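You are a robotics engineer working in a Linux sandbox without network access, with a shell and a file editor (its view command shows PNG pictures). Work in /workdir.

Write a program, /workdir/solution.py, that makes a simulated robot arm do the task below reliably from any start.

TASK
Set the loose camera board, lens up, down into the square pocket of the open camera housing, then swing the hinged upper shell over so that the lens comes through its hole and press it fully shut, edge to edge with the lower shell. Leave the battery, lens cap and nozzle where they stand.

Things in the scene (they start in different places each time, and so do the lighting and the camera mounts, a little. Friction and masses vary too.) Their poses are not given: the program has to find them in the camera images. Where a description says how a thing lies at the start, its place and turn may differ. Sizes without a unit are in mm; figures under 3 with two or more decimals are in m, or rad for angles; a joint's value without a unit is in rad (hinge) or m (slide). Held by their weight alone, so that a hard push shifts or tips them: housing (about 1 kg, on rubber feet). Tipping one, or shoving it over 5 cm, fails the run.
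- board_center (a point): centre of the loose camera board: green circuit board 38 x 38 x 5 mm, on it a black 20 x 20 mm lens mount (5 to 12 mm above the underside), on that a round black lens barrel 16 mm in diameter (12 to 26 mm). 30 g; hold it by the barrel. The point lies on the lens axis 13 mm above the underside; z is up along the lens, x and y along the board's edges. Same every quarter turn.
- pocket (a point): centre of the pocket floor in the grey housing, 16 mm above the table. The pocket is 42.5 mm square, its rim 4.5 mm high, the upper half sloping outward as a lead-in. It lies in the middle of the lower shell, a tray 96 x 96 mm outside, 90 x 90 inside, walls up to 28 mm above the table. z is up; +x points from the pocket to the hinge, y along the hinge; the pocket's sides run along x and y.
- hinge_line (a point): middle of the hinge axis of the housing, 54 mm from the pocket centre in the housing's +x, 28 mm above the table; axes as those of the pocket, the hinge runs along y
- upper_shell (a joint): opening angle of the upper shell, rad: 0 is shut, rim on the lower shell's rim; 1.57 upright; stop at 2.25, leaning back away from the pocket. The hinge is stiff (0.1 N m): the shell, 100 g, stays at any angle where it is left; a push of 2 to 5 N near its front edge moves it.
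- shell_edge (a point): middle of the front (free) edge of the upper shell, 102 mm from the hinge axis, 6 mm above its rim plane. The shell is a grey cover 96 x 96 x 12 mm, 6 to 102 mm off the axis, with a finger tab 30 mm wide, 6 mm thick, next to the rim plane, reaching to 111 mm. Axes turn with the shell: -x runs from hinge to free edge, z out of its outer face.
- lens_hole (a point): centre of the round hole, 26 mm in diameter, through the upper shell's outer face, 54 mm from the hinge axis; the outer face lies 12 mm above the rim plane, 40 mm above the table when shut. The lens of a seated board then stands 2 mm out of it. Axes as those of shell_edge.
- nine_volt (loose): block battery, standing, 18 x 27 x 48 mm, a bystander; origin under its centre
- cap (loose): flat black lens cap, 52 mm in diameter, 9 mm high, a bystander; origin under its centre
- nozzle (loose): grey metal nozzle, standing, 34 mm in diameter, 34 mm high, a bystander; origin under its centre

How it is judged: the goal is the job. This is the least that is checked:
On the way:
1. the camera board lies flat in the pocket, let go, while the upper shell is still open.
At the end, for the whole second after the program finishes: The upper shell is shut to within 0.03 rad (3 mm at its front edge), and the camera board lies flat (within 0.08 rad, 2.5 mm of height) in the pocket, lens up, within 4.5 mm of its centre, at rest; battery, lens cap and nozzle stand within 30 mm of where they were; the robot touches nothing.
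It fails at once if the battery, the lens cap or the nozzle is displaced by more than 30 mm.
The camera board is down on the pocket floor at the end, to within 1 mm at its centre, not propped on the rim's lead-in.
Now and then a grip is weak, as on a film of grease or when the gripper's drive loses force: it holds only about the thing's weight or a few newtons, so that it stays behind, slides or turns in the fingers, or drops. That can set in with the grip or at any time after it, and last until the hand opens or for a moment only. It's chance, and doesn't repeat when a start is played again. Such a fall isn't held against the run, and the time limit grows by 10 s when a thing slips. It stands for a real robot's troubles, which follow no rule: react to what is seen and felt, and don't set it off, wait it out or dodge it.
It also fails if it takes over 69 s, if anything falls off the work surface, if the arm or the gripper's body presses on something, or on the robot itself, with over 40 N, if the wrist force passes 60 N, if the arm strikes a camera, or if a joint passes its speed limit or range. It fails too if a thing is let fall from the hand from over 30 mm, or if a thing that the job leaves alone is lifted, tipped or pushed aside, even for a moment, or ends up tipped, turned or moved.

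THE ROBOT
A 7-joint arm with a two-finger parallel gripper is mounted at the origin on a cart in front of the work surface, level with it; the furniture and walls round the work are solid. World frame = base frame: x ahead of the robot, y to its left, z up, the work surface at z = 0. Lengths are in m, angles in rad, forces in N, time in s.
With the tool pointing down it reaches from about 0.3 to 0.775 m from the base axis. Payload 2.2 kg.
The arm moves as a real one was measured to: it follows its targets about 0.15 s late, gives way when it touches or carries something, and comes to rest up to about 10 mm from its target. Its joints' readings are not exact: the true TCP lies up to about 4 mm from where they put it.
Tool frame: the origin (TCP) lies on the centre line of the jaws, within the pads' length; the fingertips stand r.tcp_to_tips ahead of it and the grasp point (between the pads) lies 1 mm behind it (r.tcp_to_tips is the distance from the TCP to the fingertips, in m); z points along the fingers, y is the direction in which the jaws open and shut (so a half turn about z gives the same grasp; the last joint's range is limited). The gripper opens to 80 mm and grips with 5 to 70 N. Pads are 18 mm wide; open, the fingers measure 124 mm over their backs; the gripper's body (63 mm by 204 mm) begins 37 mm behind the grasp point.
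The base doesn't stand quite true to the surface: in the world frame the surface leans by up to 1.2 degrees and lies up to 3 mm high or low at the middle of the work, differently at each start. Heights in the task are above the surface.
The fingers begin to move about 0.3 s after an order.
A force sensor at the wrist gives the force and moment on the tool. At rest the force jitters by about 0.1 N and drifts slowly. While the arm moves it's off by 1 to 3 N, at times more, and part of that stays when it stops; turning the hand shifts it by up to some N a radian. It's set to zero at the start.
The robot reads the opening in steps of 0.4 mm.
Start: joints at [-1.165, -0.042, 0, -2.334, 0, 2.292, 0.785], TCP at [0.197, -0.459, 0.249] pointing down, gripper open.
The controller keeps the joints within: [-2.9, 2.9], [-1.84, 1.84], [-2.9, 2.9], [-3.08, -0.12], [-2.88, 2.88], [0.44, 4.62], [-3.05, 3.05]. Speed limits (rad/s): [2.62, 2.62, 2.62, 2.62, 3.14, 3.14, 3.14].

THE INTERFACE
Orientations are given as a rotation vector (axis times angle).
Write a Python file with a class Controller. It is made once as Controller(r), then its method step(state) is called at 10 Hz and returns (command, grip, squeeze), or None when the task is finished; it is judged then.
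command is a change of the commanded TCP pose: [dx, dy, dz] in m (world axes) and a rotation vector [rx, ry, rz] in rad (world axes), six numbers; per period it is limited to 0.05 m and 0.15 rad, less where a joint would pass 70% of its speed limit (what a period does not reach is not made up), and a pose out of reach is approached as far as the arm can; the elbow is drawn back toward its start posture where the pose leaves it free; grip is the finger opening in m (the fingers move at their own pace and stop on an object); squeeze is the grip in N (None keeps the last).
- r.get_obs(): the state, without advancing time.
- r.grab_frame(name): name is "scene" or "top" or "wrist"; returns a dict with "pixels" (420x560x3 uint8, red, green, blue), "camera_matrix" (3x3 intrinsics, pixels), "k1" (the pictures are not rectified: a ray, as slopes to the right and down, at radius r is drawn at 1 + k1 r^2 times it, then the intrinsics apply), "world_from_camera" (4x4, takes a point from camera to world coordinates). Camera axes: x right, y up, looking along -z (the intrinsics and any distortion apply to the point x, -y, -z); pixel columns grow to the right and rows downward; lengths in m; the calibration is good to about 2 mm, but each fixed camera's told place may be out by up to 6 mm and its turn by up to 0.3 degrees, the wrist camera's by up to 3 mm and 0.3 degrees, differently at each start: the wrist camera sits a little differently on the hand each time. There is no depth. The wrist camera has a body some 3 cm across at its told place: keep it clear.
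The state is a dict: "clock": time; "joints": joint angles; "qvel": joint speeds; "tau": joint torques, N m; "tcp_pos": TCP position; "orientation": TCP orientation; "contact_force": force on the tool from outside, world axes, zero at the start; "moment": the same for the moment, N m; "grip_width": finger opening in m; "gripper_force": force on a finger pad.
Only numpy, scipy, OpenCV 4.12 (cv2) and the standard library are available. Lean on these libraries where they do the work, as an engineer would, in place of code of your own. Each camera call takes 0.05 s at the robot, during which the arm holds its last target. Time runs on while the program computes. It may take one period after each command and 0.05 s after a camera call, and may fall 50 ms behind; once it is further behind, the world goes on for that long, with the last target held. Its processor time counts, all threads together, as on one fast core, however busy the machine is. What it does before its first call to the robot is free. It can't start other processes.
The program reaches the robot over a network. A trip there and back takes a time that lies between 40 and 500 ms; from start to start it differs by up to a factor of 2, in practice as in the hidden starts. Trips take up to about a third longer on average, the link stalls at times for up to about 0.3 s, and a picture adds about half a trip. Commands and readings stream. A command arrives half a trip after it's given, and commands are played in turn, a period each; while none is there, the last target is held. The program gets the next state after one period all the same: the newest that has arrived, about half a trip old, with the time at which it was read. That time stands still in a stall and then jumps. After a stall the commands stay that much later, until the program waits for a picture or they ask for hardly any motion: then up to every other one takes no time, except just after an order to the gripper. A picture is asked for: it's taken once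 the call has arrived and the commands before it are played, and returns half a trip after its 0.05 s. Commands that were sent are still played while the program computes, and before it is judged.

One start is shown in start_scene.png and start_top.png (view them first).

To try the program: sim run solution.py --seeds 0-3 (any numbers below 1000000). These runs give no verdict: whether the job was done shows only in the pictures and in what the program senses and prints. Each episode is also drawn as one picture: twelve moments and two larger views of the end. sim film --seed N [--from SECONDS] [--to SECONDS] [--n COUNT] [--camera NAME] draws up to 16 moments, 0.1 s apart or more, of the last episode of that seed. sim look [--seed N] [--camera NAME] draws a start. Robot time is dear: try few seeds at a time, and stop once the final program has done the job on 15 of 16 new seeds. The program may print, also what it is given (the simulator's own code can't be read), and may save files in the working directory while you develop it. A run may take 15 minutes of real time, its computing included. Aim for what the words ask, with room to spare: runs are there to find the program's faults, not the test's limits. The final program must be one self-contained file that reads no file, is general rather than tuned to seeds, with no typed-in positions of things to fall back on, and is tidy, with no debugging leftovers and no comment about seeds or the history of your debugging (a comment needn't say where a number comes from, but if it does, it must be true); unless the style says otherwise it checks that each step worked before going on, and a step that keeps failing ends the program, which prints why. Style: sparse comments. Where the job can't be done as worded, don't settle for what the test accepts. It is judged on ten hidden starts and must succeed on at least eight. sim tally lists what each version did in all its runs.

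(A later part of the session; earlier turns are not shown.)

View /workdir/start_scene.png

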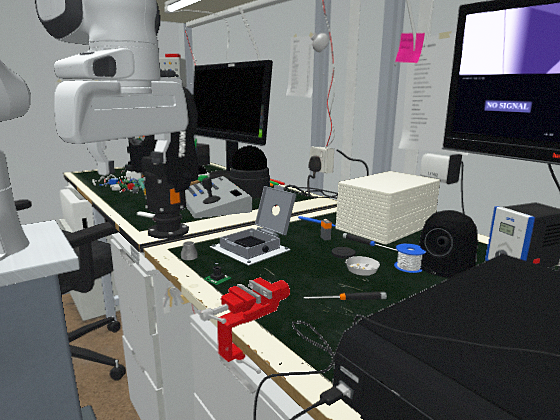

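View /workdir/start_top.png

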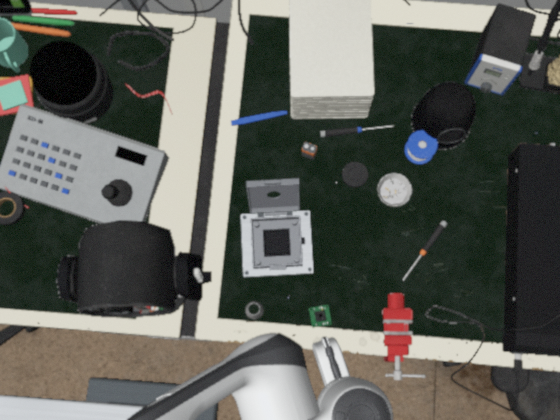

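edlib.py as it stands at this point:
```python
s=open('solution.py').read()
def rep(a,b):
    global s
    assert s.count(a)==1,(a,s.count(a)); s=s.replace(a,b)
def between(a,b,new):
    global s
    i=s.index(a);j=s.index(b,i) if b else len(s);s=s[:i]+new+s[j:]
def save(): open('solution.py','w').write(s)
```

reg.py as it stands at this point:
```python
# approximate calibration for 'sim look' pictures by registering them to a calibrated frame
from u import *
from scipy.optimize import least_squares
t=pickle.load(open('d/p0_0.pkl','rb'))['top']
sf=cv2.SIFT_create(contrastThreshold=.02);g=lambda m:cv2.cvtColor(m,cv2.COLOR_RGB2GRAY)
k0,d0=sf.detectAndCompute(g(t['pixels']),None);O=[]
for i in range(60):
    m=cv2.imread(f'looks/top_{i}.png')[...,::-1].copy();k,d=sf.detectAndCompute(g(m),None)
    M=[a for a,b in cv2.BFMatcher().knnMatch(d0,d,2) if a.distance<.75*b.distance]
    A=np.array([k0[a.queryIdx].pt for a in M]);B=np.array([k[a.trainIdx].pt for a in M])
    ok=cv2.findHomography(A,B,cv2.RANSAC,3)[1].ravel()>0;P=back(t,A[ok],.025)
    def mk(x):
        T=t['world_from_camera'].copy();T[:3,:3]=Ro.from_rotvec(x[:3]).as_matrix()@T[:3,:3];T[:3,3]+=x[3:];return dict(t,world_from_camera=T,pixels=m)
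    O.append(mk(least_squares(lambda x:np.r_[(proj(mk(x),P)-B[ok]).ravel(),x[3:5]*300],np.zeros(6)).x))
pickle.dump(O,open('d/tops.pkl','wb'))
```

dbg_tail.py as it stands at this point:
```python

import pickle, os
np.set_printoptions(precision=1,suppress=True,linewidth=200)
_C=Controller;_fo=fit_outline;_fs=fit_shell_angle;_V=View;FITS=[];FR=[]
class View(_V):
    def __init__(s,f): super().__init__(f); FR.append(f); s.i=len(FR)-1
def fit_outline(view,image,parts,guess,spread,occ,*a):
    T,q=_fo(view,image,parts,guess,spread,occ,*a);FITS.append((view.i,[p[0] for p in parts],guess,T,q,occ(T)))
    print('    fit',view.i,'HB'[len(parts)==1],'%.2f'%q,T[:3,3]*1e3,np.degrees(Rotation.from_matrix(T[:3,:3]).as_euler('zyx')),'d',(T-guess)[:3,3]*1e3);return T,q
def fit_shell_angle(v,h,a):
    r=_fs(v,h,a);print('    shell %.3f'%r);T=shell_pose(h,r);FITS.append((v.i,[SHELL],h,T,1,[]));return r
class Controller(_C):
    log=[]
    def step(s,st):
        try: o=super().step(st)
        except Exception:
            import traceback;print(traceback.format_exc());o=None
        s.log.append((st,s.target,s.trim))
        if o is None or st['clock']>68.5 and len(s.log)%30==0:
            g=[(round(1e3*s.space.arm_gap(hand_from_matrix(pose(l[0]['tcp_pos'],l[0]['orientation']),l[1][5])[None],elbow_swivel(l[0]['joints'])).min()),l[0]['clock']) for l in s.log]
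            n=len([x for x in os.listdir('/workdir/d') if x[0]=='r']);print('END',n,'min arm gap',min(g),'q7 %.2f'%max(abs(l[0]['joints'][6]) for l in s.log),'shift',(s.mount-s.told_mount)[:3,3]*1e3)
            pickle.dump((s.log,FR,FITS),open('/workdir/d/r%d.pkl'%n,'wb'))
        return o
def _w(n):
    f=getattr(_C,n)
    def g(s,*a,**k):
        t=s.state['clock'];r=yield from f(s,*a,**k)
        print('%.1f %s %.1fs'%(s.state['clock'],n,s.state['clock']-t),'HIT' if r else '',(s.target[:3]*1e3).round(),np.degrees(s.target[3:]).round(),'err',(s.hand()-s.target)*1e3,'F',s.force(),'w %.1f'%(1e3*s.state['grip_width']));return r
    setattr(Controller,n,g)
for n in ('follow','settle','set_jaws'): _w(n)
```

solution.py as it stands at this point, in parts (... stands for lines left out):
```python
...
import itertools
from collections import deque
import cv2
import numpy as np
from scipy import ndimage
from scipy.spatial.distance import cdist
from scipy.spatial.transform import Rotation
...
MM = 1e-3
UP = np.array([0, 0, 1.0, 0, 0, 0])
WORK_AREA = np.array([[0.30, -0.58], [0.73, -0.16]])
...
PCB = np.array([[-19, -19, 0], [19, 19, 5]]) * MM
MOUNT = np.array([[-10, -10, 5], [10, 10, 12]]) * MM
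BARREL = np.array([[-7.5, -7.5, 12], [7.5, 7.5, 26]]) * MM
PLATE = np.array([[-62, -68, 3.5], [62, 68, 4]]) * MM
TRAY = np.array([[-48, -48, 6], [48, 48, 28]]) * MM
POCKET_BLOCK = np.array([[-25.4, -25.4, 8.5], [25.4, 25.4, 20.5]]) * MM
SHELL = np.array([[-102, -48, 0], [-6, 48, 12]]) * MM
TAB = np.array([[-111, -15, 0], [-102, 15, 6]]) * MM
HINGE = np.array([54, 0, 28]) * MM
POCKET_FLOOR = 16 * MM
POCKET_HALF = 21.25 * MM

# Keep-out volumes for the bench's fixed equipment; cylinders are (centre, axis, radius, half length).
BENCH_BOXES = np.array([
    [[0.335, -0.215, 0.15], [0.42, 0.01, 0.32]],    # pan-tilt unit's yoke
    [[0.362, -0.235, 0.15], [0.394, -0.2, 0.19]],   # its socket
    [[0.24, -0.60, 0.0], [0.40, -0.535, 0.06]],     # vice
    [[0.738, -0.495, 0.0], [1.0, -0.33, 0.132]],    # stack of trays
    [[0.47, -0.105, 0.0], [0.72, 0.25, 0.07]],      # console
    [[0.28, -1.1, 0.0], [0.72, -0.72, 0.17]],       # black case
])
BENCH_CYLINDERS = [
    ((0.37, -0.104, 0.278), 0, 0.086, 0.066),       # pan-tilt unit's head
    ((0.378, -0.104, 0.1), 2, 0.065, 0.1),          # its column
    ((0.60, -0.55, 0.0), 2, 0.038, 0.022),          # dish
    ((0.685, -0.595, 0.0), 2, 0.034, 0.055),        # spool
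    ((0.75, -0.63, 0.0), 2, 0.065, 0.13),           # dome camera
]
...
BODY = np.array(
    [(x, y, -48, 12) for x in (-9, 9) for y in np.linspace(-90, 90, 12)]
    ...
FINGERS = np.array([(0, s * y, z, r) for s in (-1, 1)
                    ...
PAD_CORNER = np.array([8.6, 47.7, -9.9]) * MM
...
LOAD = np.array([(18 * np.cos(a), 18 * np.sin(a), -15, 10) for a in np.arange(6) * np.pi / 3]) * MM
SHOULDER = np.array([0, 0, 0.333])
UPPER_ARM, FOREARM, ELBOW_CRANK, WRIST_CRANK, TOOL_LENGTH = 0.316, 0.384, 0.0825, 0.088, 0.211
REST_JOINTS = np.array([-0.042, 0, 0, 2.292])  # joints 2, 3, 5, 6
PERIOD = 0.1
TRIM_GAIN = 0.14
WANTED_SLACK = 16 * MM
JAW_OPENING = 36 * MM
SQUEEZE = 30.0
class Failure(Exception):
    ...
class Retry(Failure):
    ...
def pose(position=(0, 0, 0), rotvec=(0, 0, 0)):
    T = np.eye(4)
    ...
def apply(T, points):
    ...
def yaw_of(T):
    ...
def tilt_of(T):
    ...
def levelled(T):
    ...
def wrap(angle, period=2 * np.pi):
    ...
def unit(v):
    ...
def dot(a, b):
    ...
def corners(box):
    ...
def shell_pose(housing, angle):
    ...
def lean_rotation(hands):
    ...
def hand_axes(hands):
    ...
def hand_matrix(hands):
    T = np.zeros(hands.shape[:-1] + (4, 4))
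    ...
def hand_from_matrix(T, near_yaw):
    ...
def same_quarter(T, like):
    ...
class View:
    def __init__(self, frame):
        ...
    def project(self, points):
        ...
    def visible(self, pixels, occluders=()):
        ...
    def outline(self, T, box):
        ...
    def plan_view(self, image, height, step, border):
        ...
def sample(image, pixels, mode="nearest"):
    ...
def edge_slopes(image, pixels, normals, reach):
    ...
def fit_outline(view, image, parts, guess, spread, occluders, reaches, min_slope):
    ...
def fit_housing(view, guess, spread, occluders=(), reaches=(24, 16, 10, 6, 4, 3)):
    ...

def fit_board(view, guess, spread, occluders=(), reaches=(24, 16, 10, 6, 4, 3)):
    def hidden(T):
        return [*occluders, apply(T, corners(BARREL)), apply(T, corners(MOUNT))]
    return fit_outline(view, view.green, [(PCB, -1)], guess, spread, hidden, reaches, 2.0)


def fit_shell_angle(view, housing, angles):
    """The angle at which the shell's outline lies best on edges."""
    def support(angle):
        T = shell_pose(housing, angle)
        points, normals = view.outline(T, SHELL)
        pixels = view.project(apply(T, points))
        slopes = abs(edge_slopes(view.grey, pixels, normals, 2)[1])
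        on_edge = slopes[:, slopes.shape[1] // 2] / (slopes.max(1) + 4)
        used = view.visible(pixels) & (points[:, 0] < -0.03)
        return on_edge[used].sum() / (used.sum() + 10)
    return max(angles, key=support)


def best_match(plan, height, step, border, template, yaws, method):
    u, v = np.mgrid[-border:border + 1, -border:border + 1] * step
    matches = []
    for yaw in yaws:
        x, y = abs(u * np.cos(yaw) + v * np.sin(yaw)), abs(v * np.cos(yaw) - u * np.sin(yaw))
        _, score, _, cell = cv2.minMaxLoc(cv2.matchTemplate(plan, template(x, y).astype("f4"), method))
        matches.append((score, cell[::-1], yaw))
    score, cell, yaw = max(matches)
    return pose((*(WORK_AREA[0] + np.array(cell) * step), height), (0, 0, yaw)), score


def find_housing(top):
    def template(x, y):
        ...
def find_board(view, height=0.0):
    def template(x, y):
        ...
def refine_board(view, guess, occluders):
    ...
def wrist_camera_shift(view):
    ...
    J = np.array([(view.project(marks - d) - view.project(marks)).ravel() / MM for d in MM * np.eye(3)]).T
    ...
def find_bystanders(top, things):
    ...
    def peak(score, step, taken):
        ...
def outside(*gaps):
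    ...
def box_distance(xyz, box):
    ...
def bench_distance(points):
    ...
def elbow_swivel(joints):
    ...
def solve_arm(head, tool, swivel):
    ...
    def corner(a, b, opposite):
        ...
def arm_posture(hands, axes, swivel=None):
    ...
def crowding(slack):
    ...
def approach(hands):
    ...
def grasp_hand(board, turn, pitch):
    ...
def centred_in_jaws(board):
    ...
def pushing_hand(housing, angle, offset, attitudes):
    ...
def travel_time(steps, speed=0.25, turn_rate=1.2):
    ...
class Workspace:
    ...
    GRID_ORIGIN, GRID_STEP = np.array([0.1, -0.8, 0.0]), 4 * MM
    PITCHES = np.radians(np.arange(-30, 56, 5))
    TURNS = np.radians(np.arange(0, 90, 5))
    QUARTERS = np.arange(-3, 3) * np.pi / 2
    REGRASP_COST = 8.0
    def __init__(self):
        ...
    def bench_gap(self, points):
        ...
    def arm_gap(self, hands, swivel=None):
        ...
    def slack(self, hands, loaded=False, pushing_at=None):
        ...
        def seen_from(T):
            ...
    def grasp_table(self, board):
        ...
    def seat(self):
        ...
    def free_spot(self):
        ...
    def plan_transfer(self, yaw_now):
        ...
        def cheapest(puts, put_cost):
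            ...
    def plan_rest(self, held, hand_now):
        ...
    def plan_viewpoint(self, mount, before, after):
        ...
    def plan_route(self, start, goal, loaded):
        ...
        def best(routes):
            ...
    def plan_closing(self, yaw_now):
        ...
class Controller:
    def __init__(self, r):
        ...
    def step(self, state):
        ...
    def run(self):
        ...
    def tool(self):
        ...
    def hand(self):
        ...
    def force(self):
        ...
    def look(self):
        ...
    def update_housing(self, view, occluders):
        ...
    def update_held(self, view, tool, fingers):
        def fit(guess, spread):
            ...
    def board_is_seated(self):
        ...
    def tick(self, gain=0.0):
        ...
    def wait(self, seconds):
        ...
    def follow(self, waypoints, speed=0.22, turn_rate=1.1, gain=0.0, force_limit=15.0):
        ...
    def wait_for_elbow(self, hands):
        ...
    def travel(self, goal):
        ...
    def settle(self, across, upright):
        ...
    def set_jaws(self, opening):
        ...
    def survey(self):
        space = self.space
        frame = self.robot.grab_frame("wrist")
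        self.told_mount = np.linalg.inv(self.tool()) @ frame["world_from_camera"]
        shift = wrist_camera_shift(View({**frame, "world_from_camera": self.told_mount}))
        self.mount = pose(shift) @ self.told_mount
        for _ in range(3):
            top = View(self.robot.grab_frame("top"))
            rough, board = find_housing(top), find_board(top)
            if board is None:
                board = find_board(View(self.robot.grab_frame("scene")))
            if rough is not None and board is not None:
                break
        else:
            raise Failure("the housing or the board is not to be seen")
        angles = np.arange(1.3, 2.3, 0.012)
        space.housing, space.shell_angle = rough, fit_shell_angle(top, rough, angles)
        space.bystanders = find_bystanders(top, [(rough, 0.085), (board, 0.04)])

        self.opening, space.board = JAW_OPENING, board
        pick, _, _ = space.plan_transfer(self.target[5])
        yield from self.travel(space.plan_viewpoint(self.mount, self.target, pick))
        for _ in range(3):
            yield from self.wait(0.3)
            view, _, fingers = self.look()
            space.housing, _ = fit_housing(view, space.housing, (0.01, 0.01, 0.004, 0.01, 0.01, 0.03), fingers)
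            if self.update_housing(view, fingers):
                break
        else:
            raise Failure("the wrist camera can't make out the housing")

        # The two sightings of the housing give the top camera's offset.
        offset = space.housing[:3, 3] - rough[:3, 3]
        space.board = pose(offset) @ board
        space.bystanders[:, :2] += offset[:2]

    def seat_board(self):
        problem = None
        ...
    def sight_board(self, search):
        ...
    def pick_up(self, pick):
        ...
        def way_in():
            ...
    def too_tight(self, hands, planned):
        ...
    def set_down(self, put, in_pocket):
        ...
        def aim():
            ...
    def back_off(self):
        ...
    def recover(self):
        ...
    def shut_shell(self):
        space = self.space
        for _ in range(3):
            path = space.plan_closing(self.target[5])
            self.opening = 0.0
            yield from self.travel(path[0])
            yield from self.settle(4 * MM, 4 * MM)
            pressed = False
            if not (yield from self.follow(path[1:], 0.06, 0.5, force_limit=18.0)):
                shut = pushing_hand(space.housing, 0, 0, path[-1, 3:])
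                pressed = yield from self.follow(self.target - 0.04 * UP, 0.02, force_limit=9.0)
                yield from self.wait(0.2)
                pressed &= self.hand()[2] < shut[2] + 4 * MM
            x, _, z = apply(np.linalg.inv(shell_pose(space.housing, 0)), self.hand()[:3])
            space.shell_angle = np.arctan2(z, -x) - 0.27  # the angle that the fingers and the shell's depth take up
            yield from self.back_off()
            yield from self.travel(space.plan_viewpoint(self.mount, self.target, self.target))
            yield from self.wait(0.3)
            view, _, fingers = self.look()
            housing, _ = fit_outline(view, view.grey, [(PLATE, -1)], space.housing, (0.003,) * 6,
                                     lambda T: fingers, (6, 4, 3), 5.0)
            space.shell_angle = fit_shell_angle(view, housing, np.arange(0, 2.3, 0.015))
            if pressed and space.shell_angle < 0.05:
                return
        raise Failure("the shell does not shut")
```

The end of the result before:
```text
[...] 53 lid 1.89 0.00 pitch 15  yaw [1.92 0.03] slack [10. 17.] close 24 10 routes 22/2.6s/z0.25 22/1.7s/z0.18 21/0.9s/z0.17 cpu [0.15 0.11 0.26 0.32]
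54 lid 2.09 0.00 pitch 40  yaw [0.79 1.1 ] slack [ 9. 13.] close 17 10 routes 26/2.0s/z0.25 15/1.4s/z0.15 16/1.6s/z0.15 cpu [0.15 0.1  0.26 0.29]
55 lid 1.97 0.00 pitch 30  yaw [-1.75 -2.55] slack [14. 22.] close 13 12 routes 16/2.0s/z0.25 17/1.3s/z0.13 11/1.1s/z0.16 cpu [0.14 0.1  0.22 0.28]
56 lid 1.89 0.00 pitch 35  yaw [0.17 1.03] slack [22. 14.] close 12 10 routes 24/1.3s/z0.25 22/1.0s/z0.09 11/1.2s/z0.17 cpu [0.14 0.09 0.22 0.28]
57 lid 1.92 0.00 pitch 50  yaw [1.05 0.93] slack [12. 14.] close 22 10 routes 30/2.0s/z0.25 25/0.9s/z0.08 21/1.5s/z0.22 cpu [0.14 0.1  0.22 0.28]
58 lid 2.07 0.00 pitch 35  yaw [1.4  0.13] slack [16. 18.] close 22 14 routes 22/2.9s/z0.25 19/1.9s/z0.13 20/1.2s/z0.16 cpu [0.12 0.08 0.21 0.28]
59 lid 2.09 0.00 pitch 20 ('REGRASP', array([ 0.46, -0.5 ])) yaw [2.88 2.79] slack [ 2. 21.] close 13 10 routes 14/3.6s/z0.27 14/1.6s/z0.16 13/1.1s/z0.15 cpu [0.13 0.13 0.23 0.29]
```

```bash
cd /workdir; cat > ed3.py <<'E'
from edlib import *
between("def fit_shell_angle","def best_match",'''def shell_support(view, housing, angle):
    """How well the shell's outline and its hole lie on edges, were it open by this angle."""
    T = shell_pose(housing, angle)
    points, normals = view.outline(T, SHELL)
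    outer = points[:, 0] < -0.03
    hole = view.project(apply(T, HOLE))
    pixels = np.vstack([view.project(apply(T, points[outer])), hole])
    normals = np.vstack([normals[outer], unit(np.roll(hole, 1, 0) - np.roll(hole, -1, 0))[:, ::-1] * (1, -1)])
    slopes = abs(edge_slopes(view.grey, pixels, normals, 0.5)[1]).max(1)[view.visible(pixels)]
    return (slopes / (slopes + 12)).sum() / (len(slopes) + 10)


def fit_shell_angle(sightings, angles):
    return max(angles, key=lambda angle: sum(shell_support(*sighting, angle) for sighting in sightings))


''')
rep("HINGE = np","HOLE = np.array([(13 * np.cos(a) - 54, 13 * np.sin(a), 11) for a in np.arange(36) * np.pi / 18]) * MM\nHINGE = np")
rep("fit_shell_angle(top, rough, angles)","fit_shell_angle([(top, rough)], angles)")
rep("fit_shell_angle(view, housing, np","fit_shell_angle([(view, housing)], np")
rep("\n        # The two sightings","        space.shell_angle = fit_shell_angle([(top, rough), (view, space.housing)], angles)\n\n        # The two sightings")
save()
E
python3 ed3.py; python3 -c "
from solution import *
import pickle
A=np.arange(1.3,2.3,.012)
for i,(f,s) in enumerate(zip(pickle.load(open('d/tops.pkl','rb')),pickle.load(open('d/S.pkl','rb')))):
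  v=View(f);c=np.array([shell_support(v,s[0],a) for a in A]);a=A[c.argmax()];print(i,'%.2f/%.2f r%.2f'%(a,s[2],c[abs(A-a)>.08].max()/c.max()),end=' | ')
"; sed -i "s/def fit_shell_angle(v,h,a):/def fit_shell_angle(S,a):/; s/r=_fs(v,h,a)/v,h=S[-1];r=_fs(S,a)/" dbg_tail.py; cat solution.py dbg_tail.py > dev.py; echo; sim run dev.py --seeds 2-3
```

```text
0 2.09/2.10 r0.89 | 1 1.82/1.82 r0.92 | 2 2.02/2.01 r0.79 | 3 1.85/1.85 r0.88 | 4 1.97/1.97 r0.82 | 5 2.10/2.12 r0.83 | 6 1.34/1.85 r0.85 | 7 1.96/1.95 r0.84 | 8 1.96/1.97 r0.90 | 9 1.96/1.82 r0.92 | 10 2.09/2.10 r0.85 | 11 2.00/2.00 r0.87 | 12 2.06/2.07 r0.88 | 13 2.12/2.12 r0.79 | 14 1.97/1.98 r0.77 | 15 2.12/1.95 r0.85 | 16 2.06/2.06 r0.87 | 17 1.34/1.83 r0.90 | 18 1.86/1.86 r0.82 | 19 2.08/2.09 r0.78 | 20 1.94/1.94 r0.77 | 21 2.03/2.03 r0.97 | 22 1.97/1.98 r0.91 | 23 1.95/1.95 r0.79 | 24 2.07/2.06 r0.90 | 25 1.34/1.89 r0.91 | 26 1.89/1.88 r0.94 | 27 2.10/2.10 r0.84 | 28 1.36/1.91 r0.99 | 29 1.90/1.89 r0.88 | 30 2.00/2.00 r0.89 | 31 1.41/1.92 r0.91 | 32 1.94/1.95 r0.88 | 33 1.95/1.95 r0.87 | 34 2.10/2.10 r0.92 | 35 2.06/2.06 r0.77 | 36 1.34/1.86 r0.89 | 37 1.84/1.85 r0.94 | 38 1.31/1.95 r0.96 | 39 2.02/2.03 r0.76 | 40 2.03/2.04 r0.76 | 41 2.00/2.00 r0.85 | 42 1.94/1.95 r0.99 | 43 1.95/1.95 r0.90 | 44 1.98/2.00 r0.93 | 45 2.02/2.01 r0.93 | 46 2.07/2.06 r0.92 | 47 1.88/1.88 r0.93 | 48 1.88/1.88 r0.95 | 49 1.85/1.85 r0.85 | 50 1.89/1.88 r0.88 | 51 1.95/1.97 r0.78 | 52 2.08/2.09 r0.80 | 53 2.03/1.89 r0.83 | 54 2.08/2.09 r0.81 | 55 1.97/1.97 r0.92 | 56 1.31/1.89 r0.97 | 57 1.92/1.92 r0.89 | 58 2.07/2.07 r0.77 | 59 2.08/2.09 r0.86 | 
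seed 2: ran (33.4 s, 0.8 s of it while the program computed)
  peaks (forces smoothed over 0.04 s; joint_speed as a share of its limit): {'wrist_N': 14.57, 'joint_speed': 0.51}
  printed:
        fit 1 H 0.89 [ 550.5 -236.8   -0. ] [-16.4  -0.    0. ] d [ 0.5  1.2 -0. ]
        shell 1.996
    2.8 follow 2.8s  [ 495. -306.  189.] [ 29. -28.  46.] err [ -19.4   -1.5    4.4  -31.6   48.1 -121.6] F [-0.2  1.  -1.2] w 35.9
        fit 2 H 0.67 [ 546.2 -240.5   -1.7] [-16.4  -0.1   0.1] d [-4.3 -3.6 -1.7]
        fit 2 H 0.68 [ 546.3 -240.5   -1.6] [-16.4  -0.1   0.1] d [ 0.  -0.   0.1]
        shell 2.032
    4.9 follow 1.8s  [ 371. -333.   66.] [ 17. -47.  20.] err [-4.6  4.3  9.7 62.  69.9 87.6] F [-2.   0.1 -0.8] w 35.9
    5.3 settle 0.4s  [ 371. -333.   66.] [ 17. -47.  20.] err [-2.2  4.   1.4 26.   9.   9.5] F [-0.4  0.5  0.4] w 35.9
        fit 3 B 0.98 [ 404.5 -321.    -1.5] [-41.4   0.   -0.1] d [0.5 1.  0.1]
    6.8 follow 1.5s  [ 404. -321.   37.] [ 20. -46.  24.] err [-5.3  3.5  6.2 24.8  2.6  4.4] F [0.3 0.7 0.5] w 35.9
    7.9 settle 1.1s  [ 404. -321.   37.] [ 20. -46.  24.] err [-1.1  0.6  1.5 11.4  1.5  4.3] F [-0.8  0.5  0.3] w 35.9
        fit 4 B 1.00 [ 403.9 -321.2   -0.6] [-41.3   0.   -0.1] d [-0.5 -0.2  0.8]
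    9.0 follow 1.1s  [ 404. -321.   26.] [ 20. -46.  24.] err [0.1 0.7 1.6 8.2 3.  4.4] F [-0.9  0.5  0.3] w 35.9
    9.2 settle 0.2s  [ 404. -321.   26.] [ 20. -46.  24.] err [0.6 0.1 0.2 8.1 2.7 4.8] F [-0.4  0.4  0. ] w 35.9
    10.1 set_jaws 0.9s  [ 404. -321.   26.] [ 20. -46.  24.] err [ 0.8 -0.1  0.2  6.9  3.4  5.2] F [-0.6  0.3  0.4] w 15.1
    11.3 follow 1.2s  [ 372. -335.   67.] [ 20. -46.  24.] err [ 10.1  -7.5 -12.8 -42.4   2.2   0.9] F [-1.   0.2  0.6] w 15.1
    12.9 follow 1.6s  [ 523. -266.   82.] [ 38. -33.  49.] err [ -8.3  -6.4  -5.5 -54.3  58.9  67.7] F [-0.9  2.  -0.9] w 15.1
    13.4 settle 0.5s  [ 523. -266.   82.] [ 38. -33.  49.] err [ -2.8  -2.3  -3.5 -36.4  25.5  21.6] F [-1.   0.3 -0.1] w 15.1
        fit 5 B 1.00 [ 520.  -269.7   52.1] [-15.9   0.7  -2.4] d [-0.1  0.1 -0. ]
        fit 5 H 0.60 [ 546.  -240.8    0.2] [-16.   -0.1   0.1] d [-0.2 -0.3  1.7]
    14.7 follow 1.3s  [ 547. -240.   55.] [ 38. -33.  49.] err [-6.8 -0.6  4.7 19.5 15.7 14.5] F [-0.2  0.9 -0.2] w 15.1
    15.5 settle 0.8s  [ 547. -240.   55.] [ 38. -33.  49.] err [-1.9  0.5  1.4 11.2 12.2 13.2] F [-0.9  0.3  0.4] w 15.1
        fit 6 B 1.00 [ 544.4 -240.2   29.2] [-15.3   0.1   0.2] d [0.  0.1 0. ]
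        fit 6 H 0.73 [ 546.2 -240.1    0.9] [-16.3  -0.2   0.1] d [0.2 0.7 0.8]
    16.4 follow 0.9s  [ 547. -240.   51.] [ 38. -33.  49.] err [-0.3  0.5  0.5  6.3 14.2 11.5] F [-0.5  0.4 -0. ] w 15.1
    16.6 settle 0.2s  [ 547. -240.   51.] [ 38. -33.  49.] err [ 0.2  0.4 -0.5  5.4 13.5 10.4] F [-0.7  0.8 -0.2] w 15.1
    17.8 follow 1.2s HIT [ 547. -240.   41.] [ 38. -33.  49.] err [ 0.7  0.2  3.3  5.2  6.8 -2.2] F [-1.3  0.8  3.8] w 15.1
    19.0 set_jaws 1.0s  [ 547. -240.   41.] [ 38. -33.  49.] err [  1.2  -0.1   0.4   3.8   0.8 -10.8] F [-0.5  0.9  0.2] w 35.9
    20.1 follow 1.1s  [ 525. -266.   82.] [ 38. -33.  48.] err [ 17.4  -2.8 -12.9 -24.3 -41.1 -17.7] F [-0.8  0.4  0.2] w 35.9
        fit 7 H 0.66 [ 546.  -240.8    0.6] [-16.3  -0.2   0.2] d [-0.2 -0.7 -0.3]
        fit 7 B 0.97 [ 547.9 -239.3   15.7] [-16.2   0.   -0.1] d [-0.1  0.7 -1.6]
    22.7 follow 2.4s  [ 674. -308.   98.] [ 11.   0. -16.] err [  0.1   4.2   6.   45.6 -76.4  90.9] F [-0.4  1.   0.2] w 0.4
    23.0 settle 0.3s  [ 674. -308.   98.] [ 11.   0. -16.] err [  1.7   1.6  -0.2   7.6 -36.6   5.5] F [-0.4 -0.   0.5] w 0.4
    26.8 follow 3.8s  [ 509. -259.   63.] [ 27.  19. -16.] err [  0.1  -4.2   3.1 -87.1 -42.9 -21.3] F [ 0.6 -0.3  1.2] w 0.4
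    28.2 follow 1.4s HIT [ 509. -259.   45.] [ 27.  19. -16.] err [ -0.6  -3.1  10.1 -33.3 -10.5 -22. ] F [-1.4 -0.5 11.1] w 0.4
    29.6 follow 1.3s  [ 523. -281.  105.] [ 25.  19. -18.] err [  3.1   1.4 -10.8 -12.5 -33.9  -2.9] F [ 0.8 -0.3  0.2] w 0.4
    31.3 follow 1.7s  [ 491. -310.  189.] [ 29. -28.  46.] err [   4.6   -2.    -7.4   13.2   93.8 -124.6] F [-0.2 -1.3  0.8] w 0.4
        fit 8 B 0.66 [ 546.5 -240.5    1.5] [-16.3  -0.2   0.2] d [0.5 0.3 0.8]
        shell 0.045
    The board is seated and the shell is shut.
    END 1 min arm gap (21, 18.7083) q7 1.97 shift [ 2.1 -0.6 -0.2]
seed 3: stopped at 69.00 s: out of time (69.0 s, 1.07 s of it while the program computed)
  peaks (forces smoothed over 0.04 s; joint_speed as a share of its limit): {'wrist_N': 8.76, 'joint_speed': 0.37}
  printed:
        fit 1 H 0.87 [ 374.7 -379.8   -0. ] [ 3.5 -0.  -0. ] d [-1.3  0.2 -0. ]
        shell 1.816
    2.0 follow 2.0s  [ 379. -436.  210.] [  10.   -5. -115.] err [-23.7   1.3   8.5 -55.3  13.5 150.2] F [0.3 1.2 0.9] w 35.9
        fit 2 H 0.69 [ 376.5 -375.1   -6.8] [ 3.7 -0.  -0. ] d [ 1.8  4.7 -6.8]
        fit 2 H 0.70 [ 376.6 -375.    -7.2] [ 3.7 -0.  -0.1] d [ 0.1  0.1 -0.4]
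        shell 1.816
    4.6 follow 2.3s  [ 599. -367.   72.] [  18.   -8. -115.] err [-14.    5.   13.7 -10.2  33.2  20.5] F [-0.6  0.4 -0.8] w 35.9
    6.1 settle 1.5s  [ 599. -367.   72.] [  18.   -8. -115.] err [-3.7  0.8  1.1 -2.7 11.7  6.6] F [ 0.1 -0.6 -0.3] w 35.9
        fit 3 B 0.91 [ 608.6 -349.6   -2.1] [-48.6   0.    0. ] d [ 0.6 -1.6  5.2]
    7.6 follow 1.5s  [ 609. -350.   35.] [  18.  -10. -119.] err [-2.1 -2.6  6.9  4.8  8.1 14.5] F [ 0.4  0.2 -0.5] w 35.9
    7.8 settle 0.2s  [ 609. -350.   35.] [  18.  -10. -119.] err [-1.2 -0.2  0.   3.6  6.9 13.7] F [-0.2 -0.7 -0.3] w 35.9
        fit 4 B 0.90 [ 608.2 -351.1    0.1] [-48.6  -0.1  -0. ] d [-0.4 -1.5  2.2]
        fit 4 B 0.97 [ 607.7 -351.4   -0.1] [-47.8   2.4  -1.4] d [-0.9 -1.9  1.9]
        fit 4 B 0.97 [ 607.8 -351.4   -0.1] [-47.7   2.3  -1.1] d [-0.8 -1.8  1.9]
        fit 4 B 0.96 [ 607.7 -351.5   -0.1] [-47.8   2.5  -1.7] d [-1. -2.  2.]
        fit 4 B 0.97 [ 607.8 -351.4   -0.1] [-47.6   2.6  -1.1] d [-0.9 -1.8  1.9]
        fit 4 B 0.96 [ 607.7 -351.5   -0.1] [-47.9   2.3  -1.7] d [-0.9 -1.9  2. ]
    8.9 follow 1.1s  [ 608. -351.   25.] [  18.  -10. -119.] err [-1.2  1.4  4.   3.1  6.4  9. ] F [-0.  -0.5  0. ] w 35.9
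    9.2 settle 0.2s  [ 608. -351.   25.] [  18.  -10. -119.] err [-0.8  0.9  0.7  3.3  5.5  7.2] F [ 0.2 -0.4 -0.2] w 35.9
    10.2 set_jaws 1.0s  [ 608. -351.   25.] [  18.  -10. -119.] err [0.  0.2 0.8 2.5 3.8 6.6] F [-0.1 -0.5 -0.1] w 15.1
    11.4 follow 1.2s  [ 601. -365.   79.] [  18.  -10. -119.] err [ 13.6  -5.  -10.8 -19.6 -27.6  -0.8] F [-0.1 -0.3  0.5] w 15.1
    13.4 follow 2.1s  [ 362. -381.   88.] [   8.  -18. -156.] err [ 13.1  -0.1  20.9  38.2 -74.2 105.1] F [-0.7 -1.3  0.2] w 15.1
    14.4 settle 1.0s  [ 362. -381.   88.] [   8.  -18. -156.] err [  4.    1.3   0.3  18.3 -16.    0.1] F [ 0.1 -0.7 -0.4] w 15.1
        fit 5 B 0.97 [ 368.2 -381.3   62.3] [-86.5  -0.7   0.6] d [ 2.  -1.2 -0.1]
        fit 5 H 0.70 [ 376.9 -376.8   -5.6] [ 3.2 -0.  -0. ] d [ 0.3 -1.8  1.6]
    15.8 follow 1.4s  [ 375. -376.   48.] [   8.  -18. -157.] err [-6.8  2.8 10.   7.5  9.3  2.4] F [ 0.  -0.4 -1.1] w 15.1
    16.5 settle 0.7s  [ 375. -376.   48.] [   8.  -18. -157.] err [-1.8  1.7  1.8  3.8  4.9  1. ] F [-0.3 -0.7 -0.2] w 15.1
        fit 6 B 0.97 [ 375.7 -375.5   23.9] [-86.8   0.2   0. ] d [ 0.2 -0.  -0.2]
        fit 6 H 0.64 [ 377.1 -377.    -6.2] [ 3.  -0.1 -0. ] d [ 0.2 -0.2 -0.6]
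    17.5 follow 1.0s  [ 375. -376.   43.] [   8.  -18. -157.] err [-0.6  0.6  3.8  2.7  6.5  2.1] F [-0.3 -0.7 -0.6] w 15.1
    17.7 settle 0.2s  [ 375. -376.   43.] [   8.  -18. -157.] err [-0.4  0.2  1.1  3.7  6.8  2.2] F [-0.1 -0.5 -0. ] w 15.1
    18.8 follow 1.1s HIT [ 375. -376.   34.] [   8.  -18. -157.] err [0.4 0.1 5.5 3.8 6.1 1.6] F [-0.6  0.4  5. ] w 15.1
    19.9 follow 0.9s  [ 375. -376.   48.] [   8.  -18. -157.] err [ 1.8 -1.9 -6.3  1.5  5.3  0.8] F [-0.5 -0.9 -0.1] w 15.1
    21.5 settle 1.6s  [ 375. -376.   48.] [   8.  -18. -157.] err [ 1.7 -1.6 -1.3  1.3 -1.7 -1.5] F [ 0.  -0.3 -0.1] w 15.1
        fit 7 B 0.97 [ 378.  -377.6   21.4] [-87.1  -0.2   0.1] d [-0.   0.   0.1]
        fit 7 H 0.63 [ 376.9 -376.9   -6.2] [ 3.  -0.1 -0. ] d [-0.2  0.1 -0. ]
    22.5 follow 1.0s  [ 375. -376.   43.] [   8.  -18. -157.] err [-1.1  1.3  4.2  4.4  0.9 -3.7] F [ 0.3 -1.   0.2] w 15.1
    24.5 settle 2.0s  [ 375. -376.   43.] [   8.  -18. -157.] err [-2.3  2.   0.5  3.6  9.7  2.5] F [-0.  -0.6 -0.2] w 15.1
    25.5 follow 1.0s HIT [ 375. -376.   36.] [   8.  -18. -157.] err [0.1 0.4 4.1 3.2 8.6 2.1] F [-0.5  0.5  5.1] w 15.1
    26.6 follow 0.9s  [ 375. -376.   48.] [   8.  -18. -157.] err [ 2.3 -2.1 -6.  -0.9  4.1  0.7] F [ 0.3 -0.6 -0.1] w 15.1
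    28.3 settle 1.7s  [ 375. -376.   48.] [   8.  -18. -157.] err [ 1.7 -1.8 -1.7 -2.3 -1.5 -1.3] F [ 0.2 -0.6 -0.6] w 15.1
        fit 8 B 0.96 [ 377.7 -378.1   21. ] [-87.2  -0.2  -0.2] d [-0.1 -0.   0.1]
        fit 8 H 0.64 [ 376.9 -376.9   -6.3] [ 3.  -0.2 -0.1] d [-0.   0.  -0.1]
    29.3 follow 1.0s  [ 375. -376.   42.] [   8.  -19. -156.] err [-1.2  1.2  3.9 -0.8  2.5 -2.8] F [ 0.  -0.6 -0. ] w 15.1
    31.3 settle 2.0s  [ 375. -376.   42.] [   8.  -19. -156.] err [-2.   2.9  1.5  4.   4.6 -3.5] F [ 0.  -0.7 -0.5] w 15.1
    32.3 follow 1.0s HIT [ 375. -376.   35.] [   8.  -19. -156.] err [0.6 0.5 4.5 5.  2.7 0.5] F [-0.1  0.7  4.6] w 15.1
    33.4 follow 0.9s  [ 375. -376.   47.] [   8.  -19. -156.] err [ 1.6 -3.  -6.5 -0.3  1.5 -0. ] F [ 0.2 -0.8 -0. ] w 15.1
    34.4 set_jaws 1.0s  [ 375. -376.   47.] [   8.  -19. -156.] err [ 2.1 -3.9 -6.  -1.8  0.4 -0.6] F [ 0.2 -0.2 -0.3] w 35.9
    35.4 follow 1.0s  [ 363. -386.   96.] [   8.  -18. -156.] err [ 11.7 -10.7 -18.9 -27.1 -12.8  -3.1] F [-0.1 -0.3  0.3] w 35.9
        fit 9 H 0.65 [ 376.8 -376.7   -5.9] [ 3.1 -0.3 -0.1] d [-0.1  0.2  0.4]
        fit 9 B 0.65 [ 379.8 -380.1   10.2] [-85.5   0.2  -0. ] d [ 5.8  1.9 -5. ]
        fit 9 B 0.98 [ 380.2 -379.6    9.1] [-88.8   1.1  -6.2] d [ 6.2  2.4 -6.1]
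        fit 9 B 0.98 [ 380.7 -379.5    8.7] [-89.    0.5  -5.9] d [ 6.7  2.5 -6.5]
        fit 9 B 0.98 [ 380.1 -379.6    9.2] [-88.8   1.4  -6.3] d [ 6.1  2.4 -5.9]
        fit 9 B 0.98 [ 380.6 -379.5    8.7] [-88.8   0.7  -5.7] d [ 6.6  2.5 -6.4]
        fit 9 B 0.98 [ 380.1 -379.7    9.2] [-88.9   1.2  -6.6] d [ 6.1  2.3 -5.9]
    Trying again: the board does not lie flat in the pocket
        fit 10 B 0.78 [ 384.7 -377.6    3.7] [1.6 0.  0.1] d [-3.3 -3.6  9.6]
        fit 10 B 0.98 [ 381.5 -379.1    7.8] [ 1.  -0.  -5.3] d [-6.5 -5.1 13.7]
        fit 10 B 0.98 [ 381.8 -379.     7.5] [ 0.9 -0.3 -4.9] d [-6.2 -5.  13.4]
        fit 10 B 0.97 [ 381.5 -379.1    7.8] [ 0.8  0.1 -5.7] d [-6.5 -5.1 13.7]
        fit 10 B 0.97 [ 381.6 -379.1    7.7] [ 1.   0.2 -5.5] d [-6.4 -5.1 13.6]
        fit 10 B 0.98 [ 381.8 -379.     7.6] [ 0.8 -0.4 -5.1] d [-6.2 -5.  13.5]
        fit 10 B 0.68 [ 379.9 -380.1   10.1] [ 4.5  0.2 -0. ] d [ 5.9  1.9 -4. ]
        fit 10 B 0.99 [ 380.6 -379.4    8.7] [ 0.8  0.8 -6.4] d [ 6.6  2.6 -5.4]
        fit 10 B 0.99 [ 380.8 -379.4    8.6] [ 0.9  0.6 -6. ] d [ 6.8  2.6 -5.5]
        fit 10 B 0.99 [ 380.5 -379.5    8.8] [ 0.8  0.9 -6.7] d [ 6.5  2.5 -5.2]
        fit 10 B 0.99 [ 380.4 -379.5    9. ] [ 0.9  1.1 -6.6] d [ 6.4  2.5 -5.1]
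        fit 10 B 0.99 [ 380.8 -379.4    8.6] [ 0.8  0.5 -6.2] d [ 6.8  2.6 -5.5]
    37.5 follow 1.2s  [ 366. -383.   88.] [   8.  -19. -143.] err [   1.9   -6.     0.8  -15.5   13.8 -107.9] F [ 0.8 -0.6  0.7] w 35.9
    37.8 settle 0.3s  [ 366. -383.   88.] [   8.  -19. -143.] err [  0.4  -2.9  -1.1  -9.6  16.3 -20.6] F [-0.1 -0.5  0.4] w 35.9
        fit 11 H 0.66 [ 376.8 -376.4   -6. ] [ 3.3 -0.4 -0. ] d [ 0.   0.4 -0.1]
        fit 11 B 0.67 [ 380.8 -378.5    8.3] [ 5.2  0.  -0. ] d [ 2.8 -0.5 -0.4]
        fit 11 B 0.98 [ 381.2 -378.2    7.7] [ 0.9  0.1 -6.3] d [ 3.2 -0.2 -1.1]
        fit 11 B 0.98 [ 381.3 -378.1    7.5] [ 0.9  0.  -5.9] d [ 3.3 -0.1 -1.3]
        fit 11 B 0.98 [ 381.  -378.3    7.8] [ 0.9  0.5 -6.6] d [ 3.  -0.3 -0.9]
        fit 11 B 0.98 [ 380.9 -378.3    7.9] [ 1.   0.6 -6.6] d [ 2.9 -0.3 -0.8]
        fit 11 B 0.98 [ 381.4 -378.     7.4] [ 0.9 -0.1 -6. ] d [ 3.4 -0.  -1.3]
    39.3 follow 1.5s  [ 381. -375.   45.] [   9.  -20. -143.] err [-7.9  1.5  9.7 12.4 21.1 -5.5] F [ 0.9 -0.3 -0.3] w 35.9
    40.3 settle 1.0s  [ 381. -375.   45.] [   9.  -20. -143.] err [-1.8  0.3  1.2  8.3 13.9 -6.7] F [-0.1 -0.1  0.4] w 35.9
        fit 12 H 0.60 [ 376.5 -376.4   -5.5] [ 3.3 -0.6  0. ] d [-0.3 -0.   0.5]
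        fit 12 B 0.95 [ 382.7 -377.9    8.9] [ 1.1  0.4 -6.2] d [1.5 0.2 1.2]
    41.5 follow 1.2s  [ 383. -375.   34.] [   9.  -20. -143.] err [ -0.6   0.4   2.7   6.9   5.3 -10.1] F [-0.2 -1.1  0.1] w 35.9
    41.7 settle 0.2s  [ 383. -375.   34.] [   9.  -20. -143.] err [  0.2   0.1   0.2   7.8   3.8 -11.4] F [-0.5 -0.6  0. ] w 35.9
    42.7 set_jaws 1.0s  [ 383. -375.   34.] [   9.  -20. -143.] err [ 1.9 -0.1  0.8  6.5  1.6 -9.9] F [-0.5  0.1  2. ] w 14.0
    43.9 follow 1.2s  [ 368. -382.   88.] [   9.  -20. -143.] err [ 11.2  -9.2 -13.7 -25.6 -12.7  -5.8] F [-0.3 -0.  -0.7] w 14.0
    44.6 follow 0.7s  [ 361. -388.   88.] [  15.  -20. -142.] err [  9.3  -0.2  -6.7 -81.4   6.4 -22.1] F [-0.4 -0.4 -0. ] w 14.0
    45.7 settle 1.1s  [ 361. -388.   88.] [  15.  -20. -142.] err [ 1.  -1.5 -4.  -8.7  3.8 -9.4] F [-0.1 -0.9 -0. ] w 14.0
        fit 13 B 0.70 [ 363.4 -391.8   58.1] [ 3.3  0.2 -0.5] d [ 2.5 -0.9 -0.3]
        fit 13 B 0.94 [ 362.2 -392.4   58.6] [ 4.6  3.2 -2.8] d [ 1.2 -1.5  0.2]
        fit 13 B 0.94 [ 362.1 -392.4   58.6] [ 4.6  3.2 -2.8] d [ 1.2 -1.5  0.2]
        fit 13 B 0.93 [ 362.2 -392.4   58.6] [ 4.7  3.2 -2.8] d [ 1.2 -1.5  0.2]
        fit 13 B 0.53 [ 367.4 -387.3   59.2] [ 14.6 -13.3   9.2] d [ 0.2 -1.2  0.1]
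        fit 13 B 0.15 [ 368.  -387.4   59.6] [-25.  -14.4  10.7] d [ 0.8 -1.3  0.5]
        fit 13 B 0.54 [ 367.6 -387.4   58.9] [ 15.5 -13.1  10. ] d [ 0.5 -1.2 -0.1]
        fit 13 B 0.81 [ 358.1 -394.6   61.2] [ 6.9  6.7 -6.8] d [3.2 1.  1.2]
        fit 13 B 0.65 [ 357.  -394.3   61.9] [ -7.1   7.  -11.4] d [2.1 1.2 1.9]
        fit 13 B 0.49 [ 353.8 -393.7   58.8] [27.2 20.9 -4.9] d [-1.2  1.9 -1.2]
        fit 13 H 0.68 [ 376.8 -376.2   -5.8] [ 3.4 -0.6  0. ] d [ 0.4  0.2 -0.3]
    47.4 follow 1.7s  [ 375. -375.   48.] [  17.  -24. -143.] err [-7.1  4.2 10.2 27.1 17.4  1.3] F [-0.1  0.5 -0.6] w 14.0
    48.8 settle 1.4s  [ 375. -375.   48.] [  17.  -24. -143.] err [-0.1  0.4  2.   9.2  7.2  0.9] F [-0.  -0.3 -0. ] w 14.0
        fit 14 B 0.83 [ 378.6 -375.5   23.3] [ 3.  -0.1  0.2] d [ 1.8  0.4 -0. ]
        fit 14 H 0.61 [ 376.8 -376.3   -5.7] [ 3.2 -0.7 -0. ] d [-0.  -0.1  0.1]
    49.8 follow 1.0s  [ 373. -375.   43.] [  18.  -24. -143.] err [ 2.1  1.1  2.6  3.3  7.8 -1.6] F [ 0.  -0.3 -0.1] w 14.0
    51.1 settle 1.3s  [ 373. -375.   43.] [  18.  -24. -143.] err [ 0.7 -0.3 -0.   2.8  8.   1.9] F [ 0.  -0.6 -0.1] w 14.0
    52.3 follow 1.2s HIT [ 373. -375.   33.] [  18.  -24. -143.] err [-0.4  0.5  4.2  4.2  8.4  2. ] F [0.2 0.7 5.3] w 14.0
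    53.5 set_jaws 1.0s  [ 373. -375.   33.] [  18.  -24. -143.] err [-0.3 -0.2 -0.2  2.6  7.5  0.5] F [ 0.2 -0.5  0.2] w 35.9
    54.6 follow 1.1s  [ 355. -389.   84.] [  18.  -24. -143.] err [ 10.8  -8.3 -14.5 -27.9 -22.   -1. ] F [-0.4 -1.1  1.2] w 35.9
        fit 15 H 0.65 [ 376.8 -376.2   -5.4] [ 3.4 -0.8  0. ] d [-0.   0.   0.3]
        fit 15 B 0.96 [ 374.2 -379.3   10.7] [2.4 0.2 0. ] d [ 4.2  2.7 -0.8]
    Trying again: the board does not lie flat in the pocket
        fit 16 B 0.68 [ 387.4 -371.3   -3.4] [ 2.1 -0.  -0. ] d [1.4 0.7 2. ]
        fit 16 B 0.94 [ 376.6 -377.6    8.6] [ 2.2 -1.   2.4] d [-9.4 -5.6 14. ]
        fit 16 B 0.94 [ 376.8 -377.5    8.5] [ 2.2 -1.2  2.7] d [-9.2 -5.5 13.9]
        fit 16 B 0.85 [ 387.5 -373.4   -1.5] [-1.9 -6.4 -5.6] d [ 1.5 -1.4  3.9]
        fit 16 B 0.77 [ 378.  -374.3    3.6] [6.2 9.2 5.8] d [-8.  -2.3  9. ]
        fit 16 B 0.94 [ 376.6 -377.6    8.6] [ 2.1 -1.2  2.5] d [-9.4 -5.6 14. ]
        fit 16 B 0.96 [ 373.9 -379.5   11. ] [ 2.3  0.1 -0.1] d [ 5.9  4.5 -3.6]
    56.5 follow 1.1s  [ 365. -387.   91.] [   9.  -12. -143.] err [   3.6   -3.3   -3.    90.8 -105.7    9. ] F [-0.1  0.2  0.6] w 35.9
    57.4 settle 0.9s  [ 365. -387.   91.] [   9.  -12. -143.] err [  2.8  -2.1  -4.   20.3 -12.1   6.8] F [ 0.  -0.5  0.3] w 35.9
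        fit 17 H 0.67 [ 377.  -376.2   -6.2] [ 3.4 -0.8  0. ] d [ 0.3  0.  -0.8]
        fit 17 B 1.00 [ 370.1 -382.3   11.5] [2.1 0.2 0.1] d [ 0.1 -0.3  0.6]
    58.9 follow 1.5s  [ 370. -382.   48.] [   9.  -12. -143.] err [-7.3  3.8  8.4  3.2  5.8  5.6] F [ 0.2 -0.3  0.2] w 35.9
    60.3 settle 1.4s  [ 370. -382.   48.] [   9.  -12. -143.] err [-1.7 -0.1  0.8  1.4  2.5  6.7] F [ 0.1 -0.2 -0.2] w 35.9
        fit 18 H 0.64 [ 376.8 -376.3   -5.7] [ 3.3 -0.8  0.1] d [-0.3 -0.1  0.5]
        fit 18 B 0.99 [ 370.8 -382.1   12.3] [2.3 0.3 0.2] d [0.8 0.2 0.8]
    61.5 follow 1.2s  [ 371. -382.   36.] [   9.  -12. -143.] err [-0.5  0.4  2.1  0.8  5.2  4.9] F [-0.2 -1.3  0.7] w 35.9
    61.8 settle 0.2s  [ 371. -382.   36.] [   9.  -12. -143.] err [ 0.2  0.  -0.4  0.4  5.4  6. ] F [ 0.2 -0.2  0.3] w 35.9
    62.6 set_jaws 0.9s  [ 371. -382.   36.] [   9.  -12. -143.] err [ 0.9 -0.1 -0.3 -1.   7.1  8.1] F [-0.  -0.1  0.4] w 21.2
    63.6 set_jaws 1.0s  [ 371. -382.   36.] [   9.  -12. -143.] err [ 1.3  0.1 -0.4 -2.3  8.8  8.6] F [ 0.1 -0.4  0.1] w 35.9
    64.2 follow 0.5s  [ 371. -382.   38.] [   9.  -12. -143.] err [ 1.4  0.  -2.4 -3.   9.3  8.6] F [ 0.3 -0.2  0. ] w 35.9
    66.1 settle 2.0s  [ 371. -382.   38.] [   9.  -12. -143.] err [ 1.  -0.8 -1.8 -2.5  5.9  6.2] F [ 0.  -0.7  0.1] w 35.9
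    67.1 set_jaws 1.0s  [ 371. -382.   38.] [   9.  -12. -143.] err [ 1.6 -1.2 -0.7 -3.7  3.8  6.4] F [ 0.3 -0.3  0.3] w 14.7
    68.2 follow 1.1s  [ 362. -389.   92.] [   9.  -12. -143.] err [  9.   -6.5 -13.7 -30.8 -13.3   3.9] F [-1.   0.5 -0.1] w 14.7
    68.8 follow 0.6s  [ 366. -383.   90.] [   9.  -13. -142.] err [  0.5  -7.5  -2.8 -21.6   3.6 -11.9] F [ 0.3 -0.6  0.5] w 14.7
seed 2 drawn, picture: /workdir/pics/film_8_2.png
seed 3 drawn, picture: /workdir/pics/film_8_3.png
2 run
```

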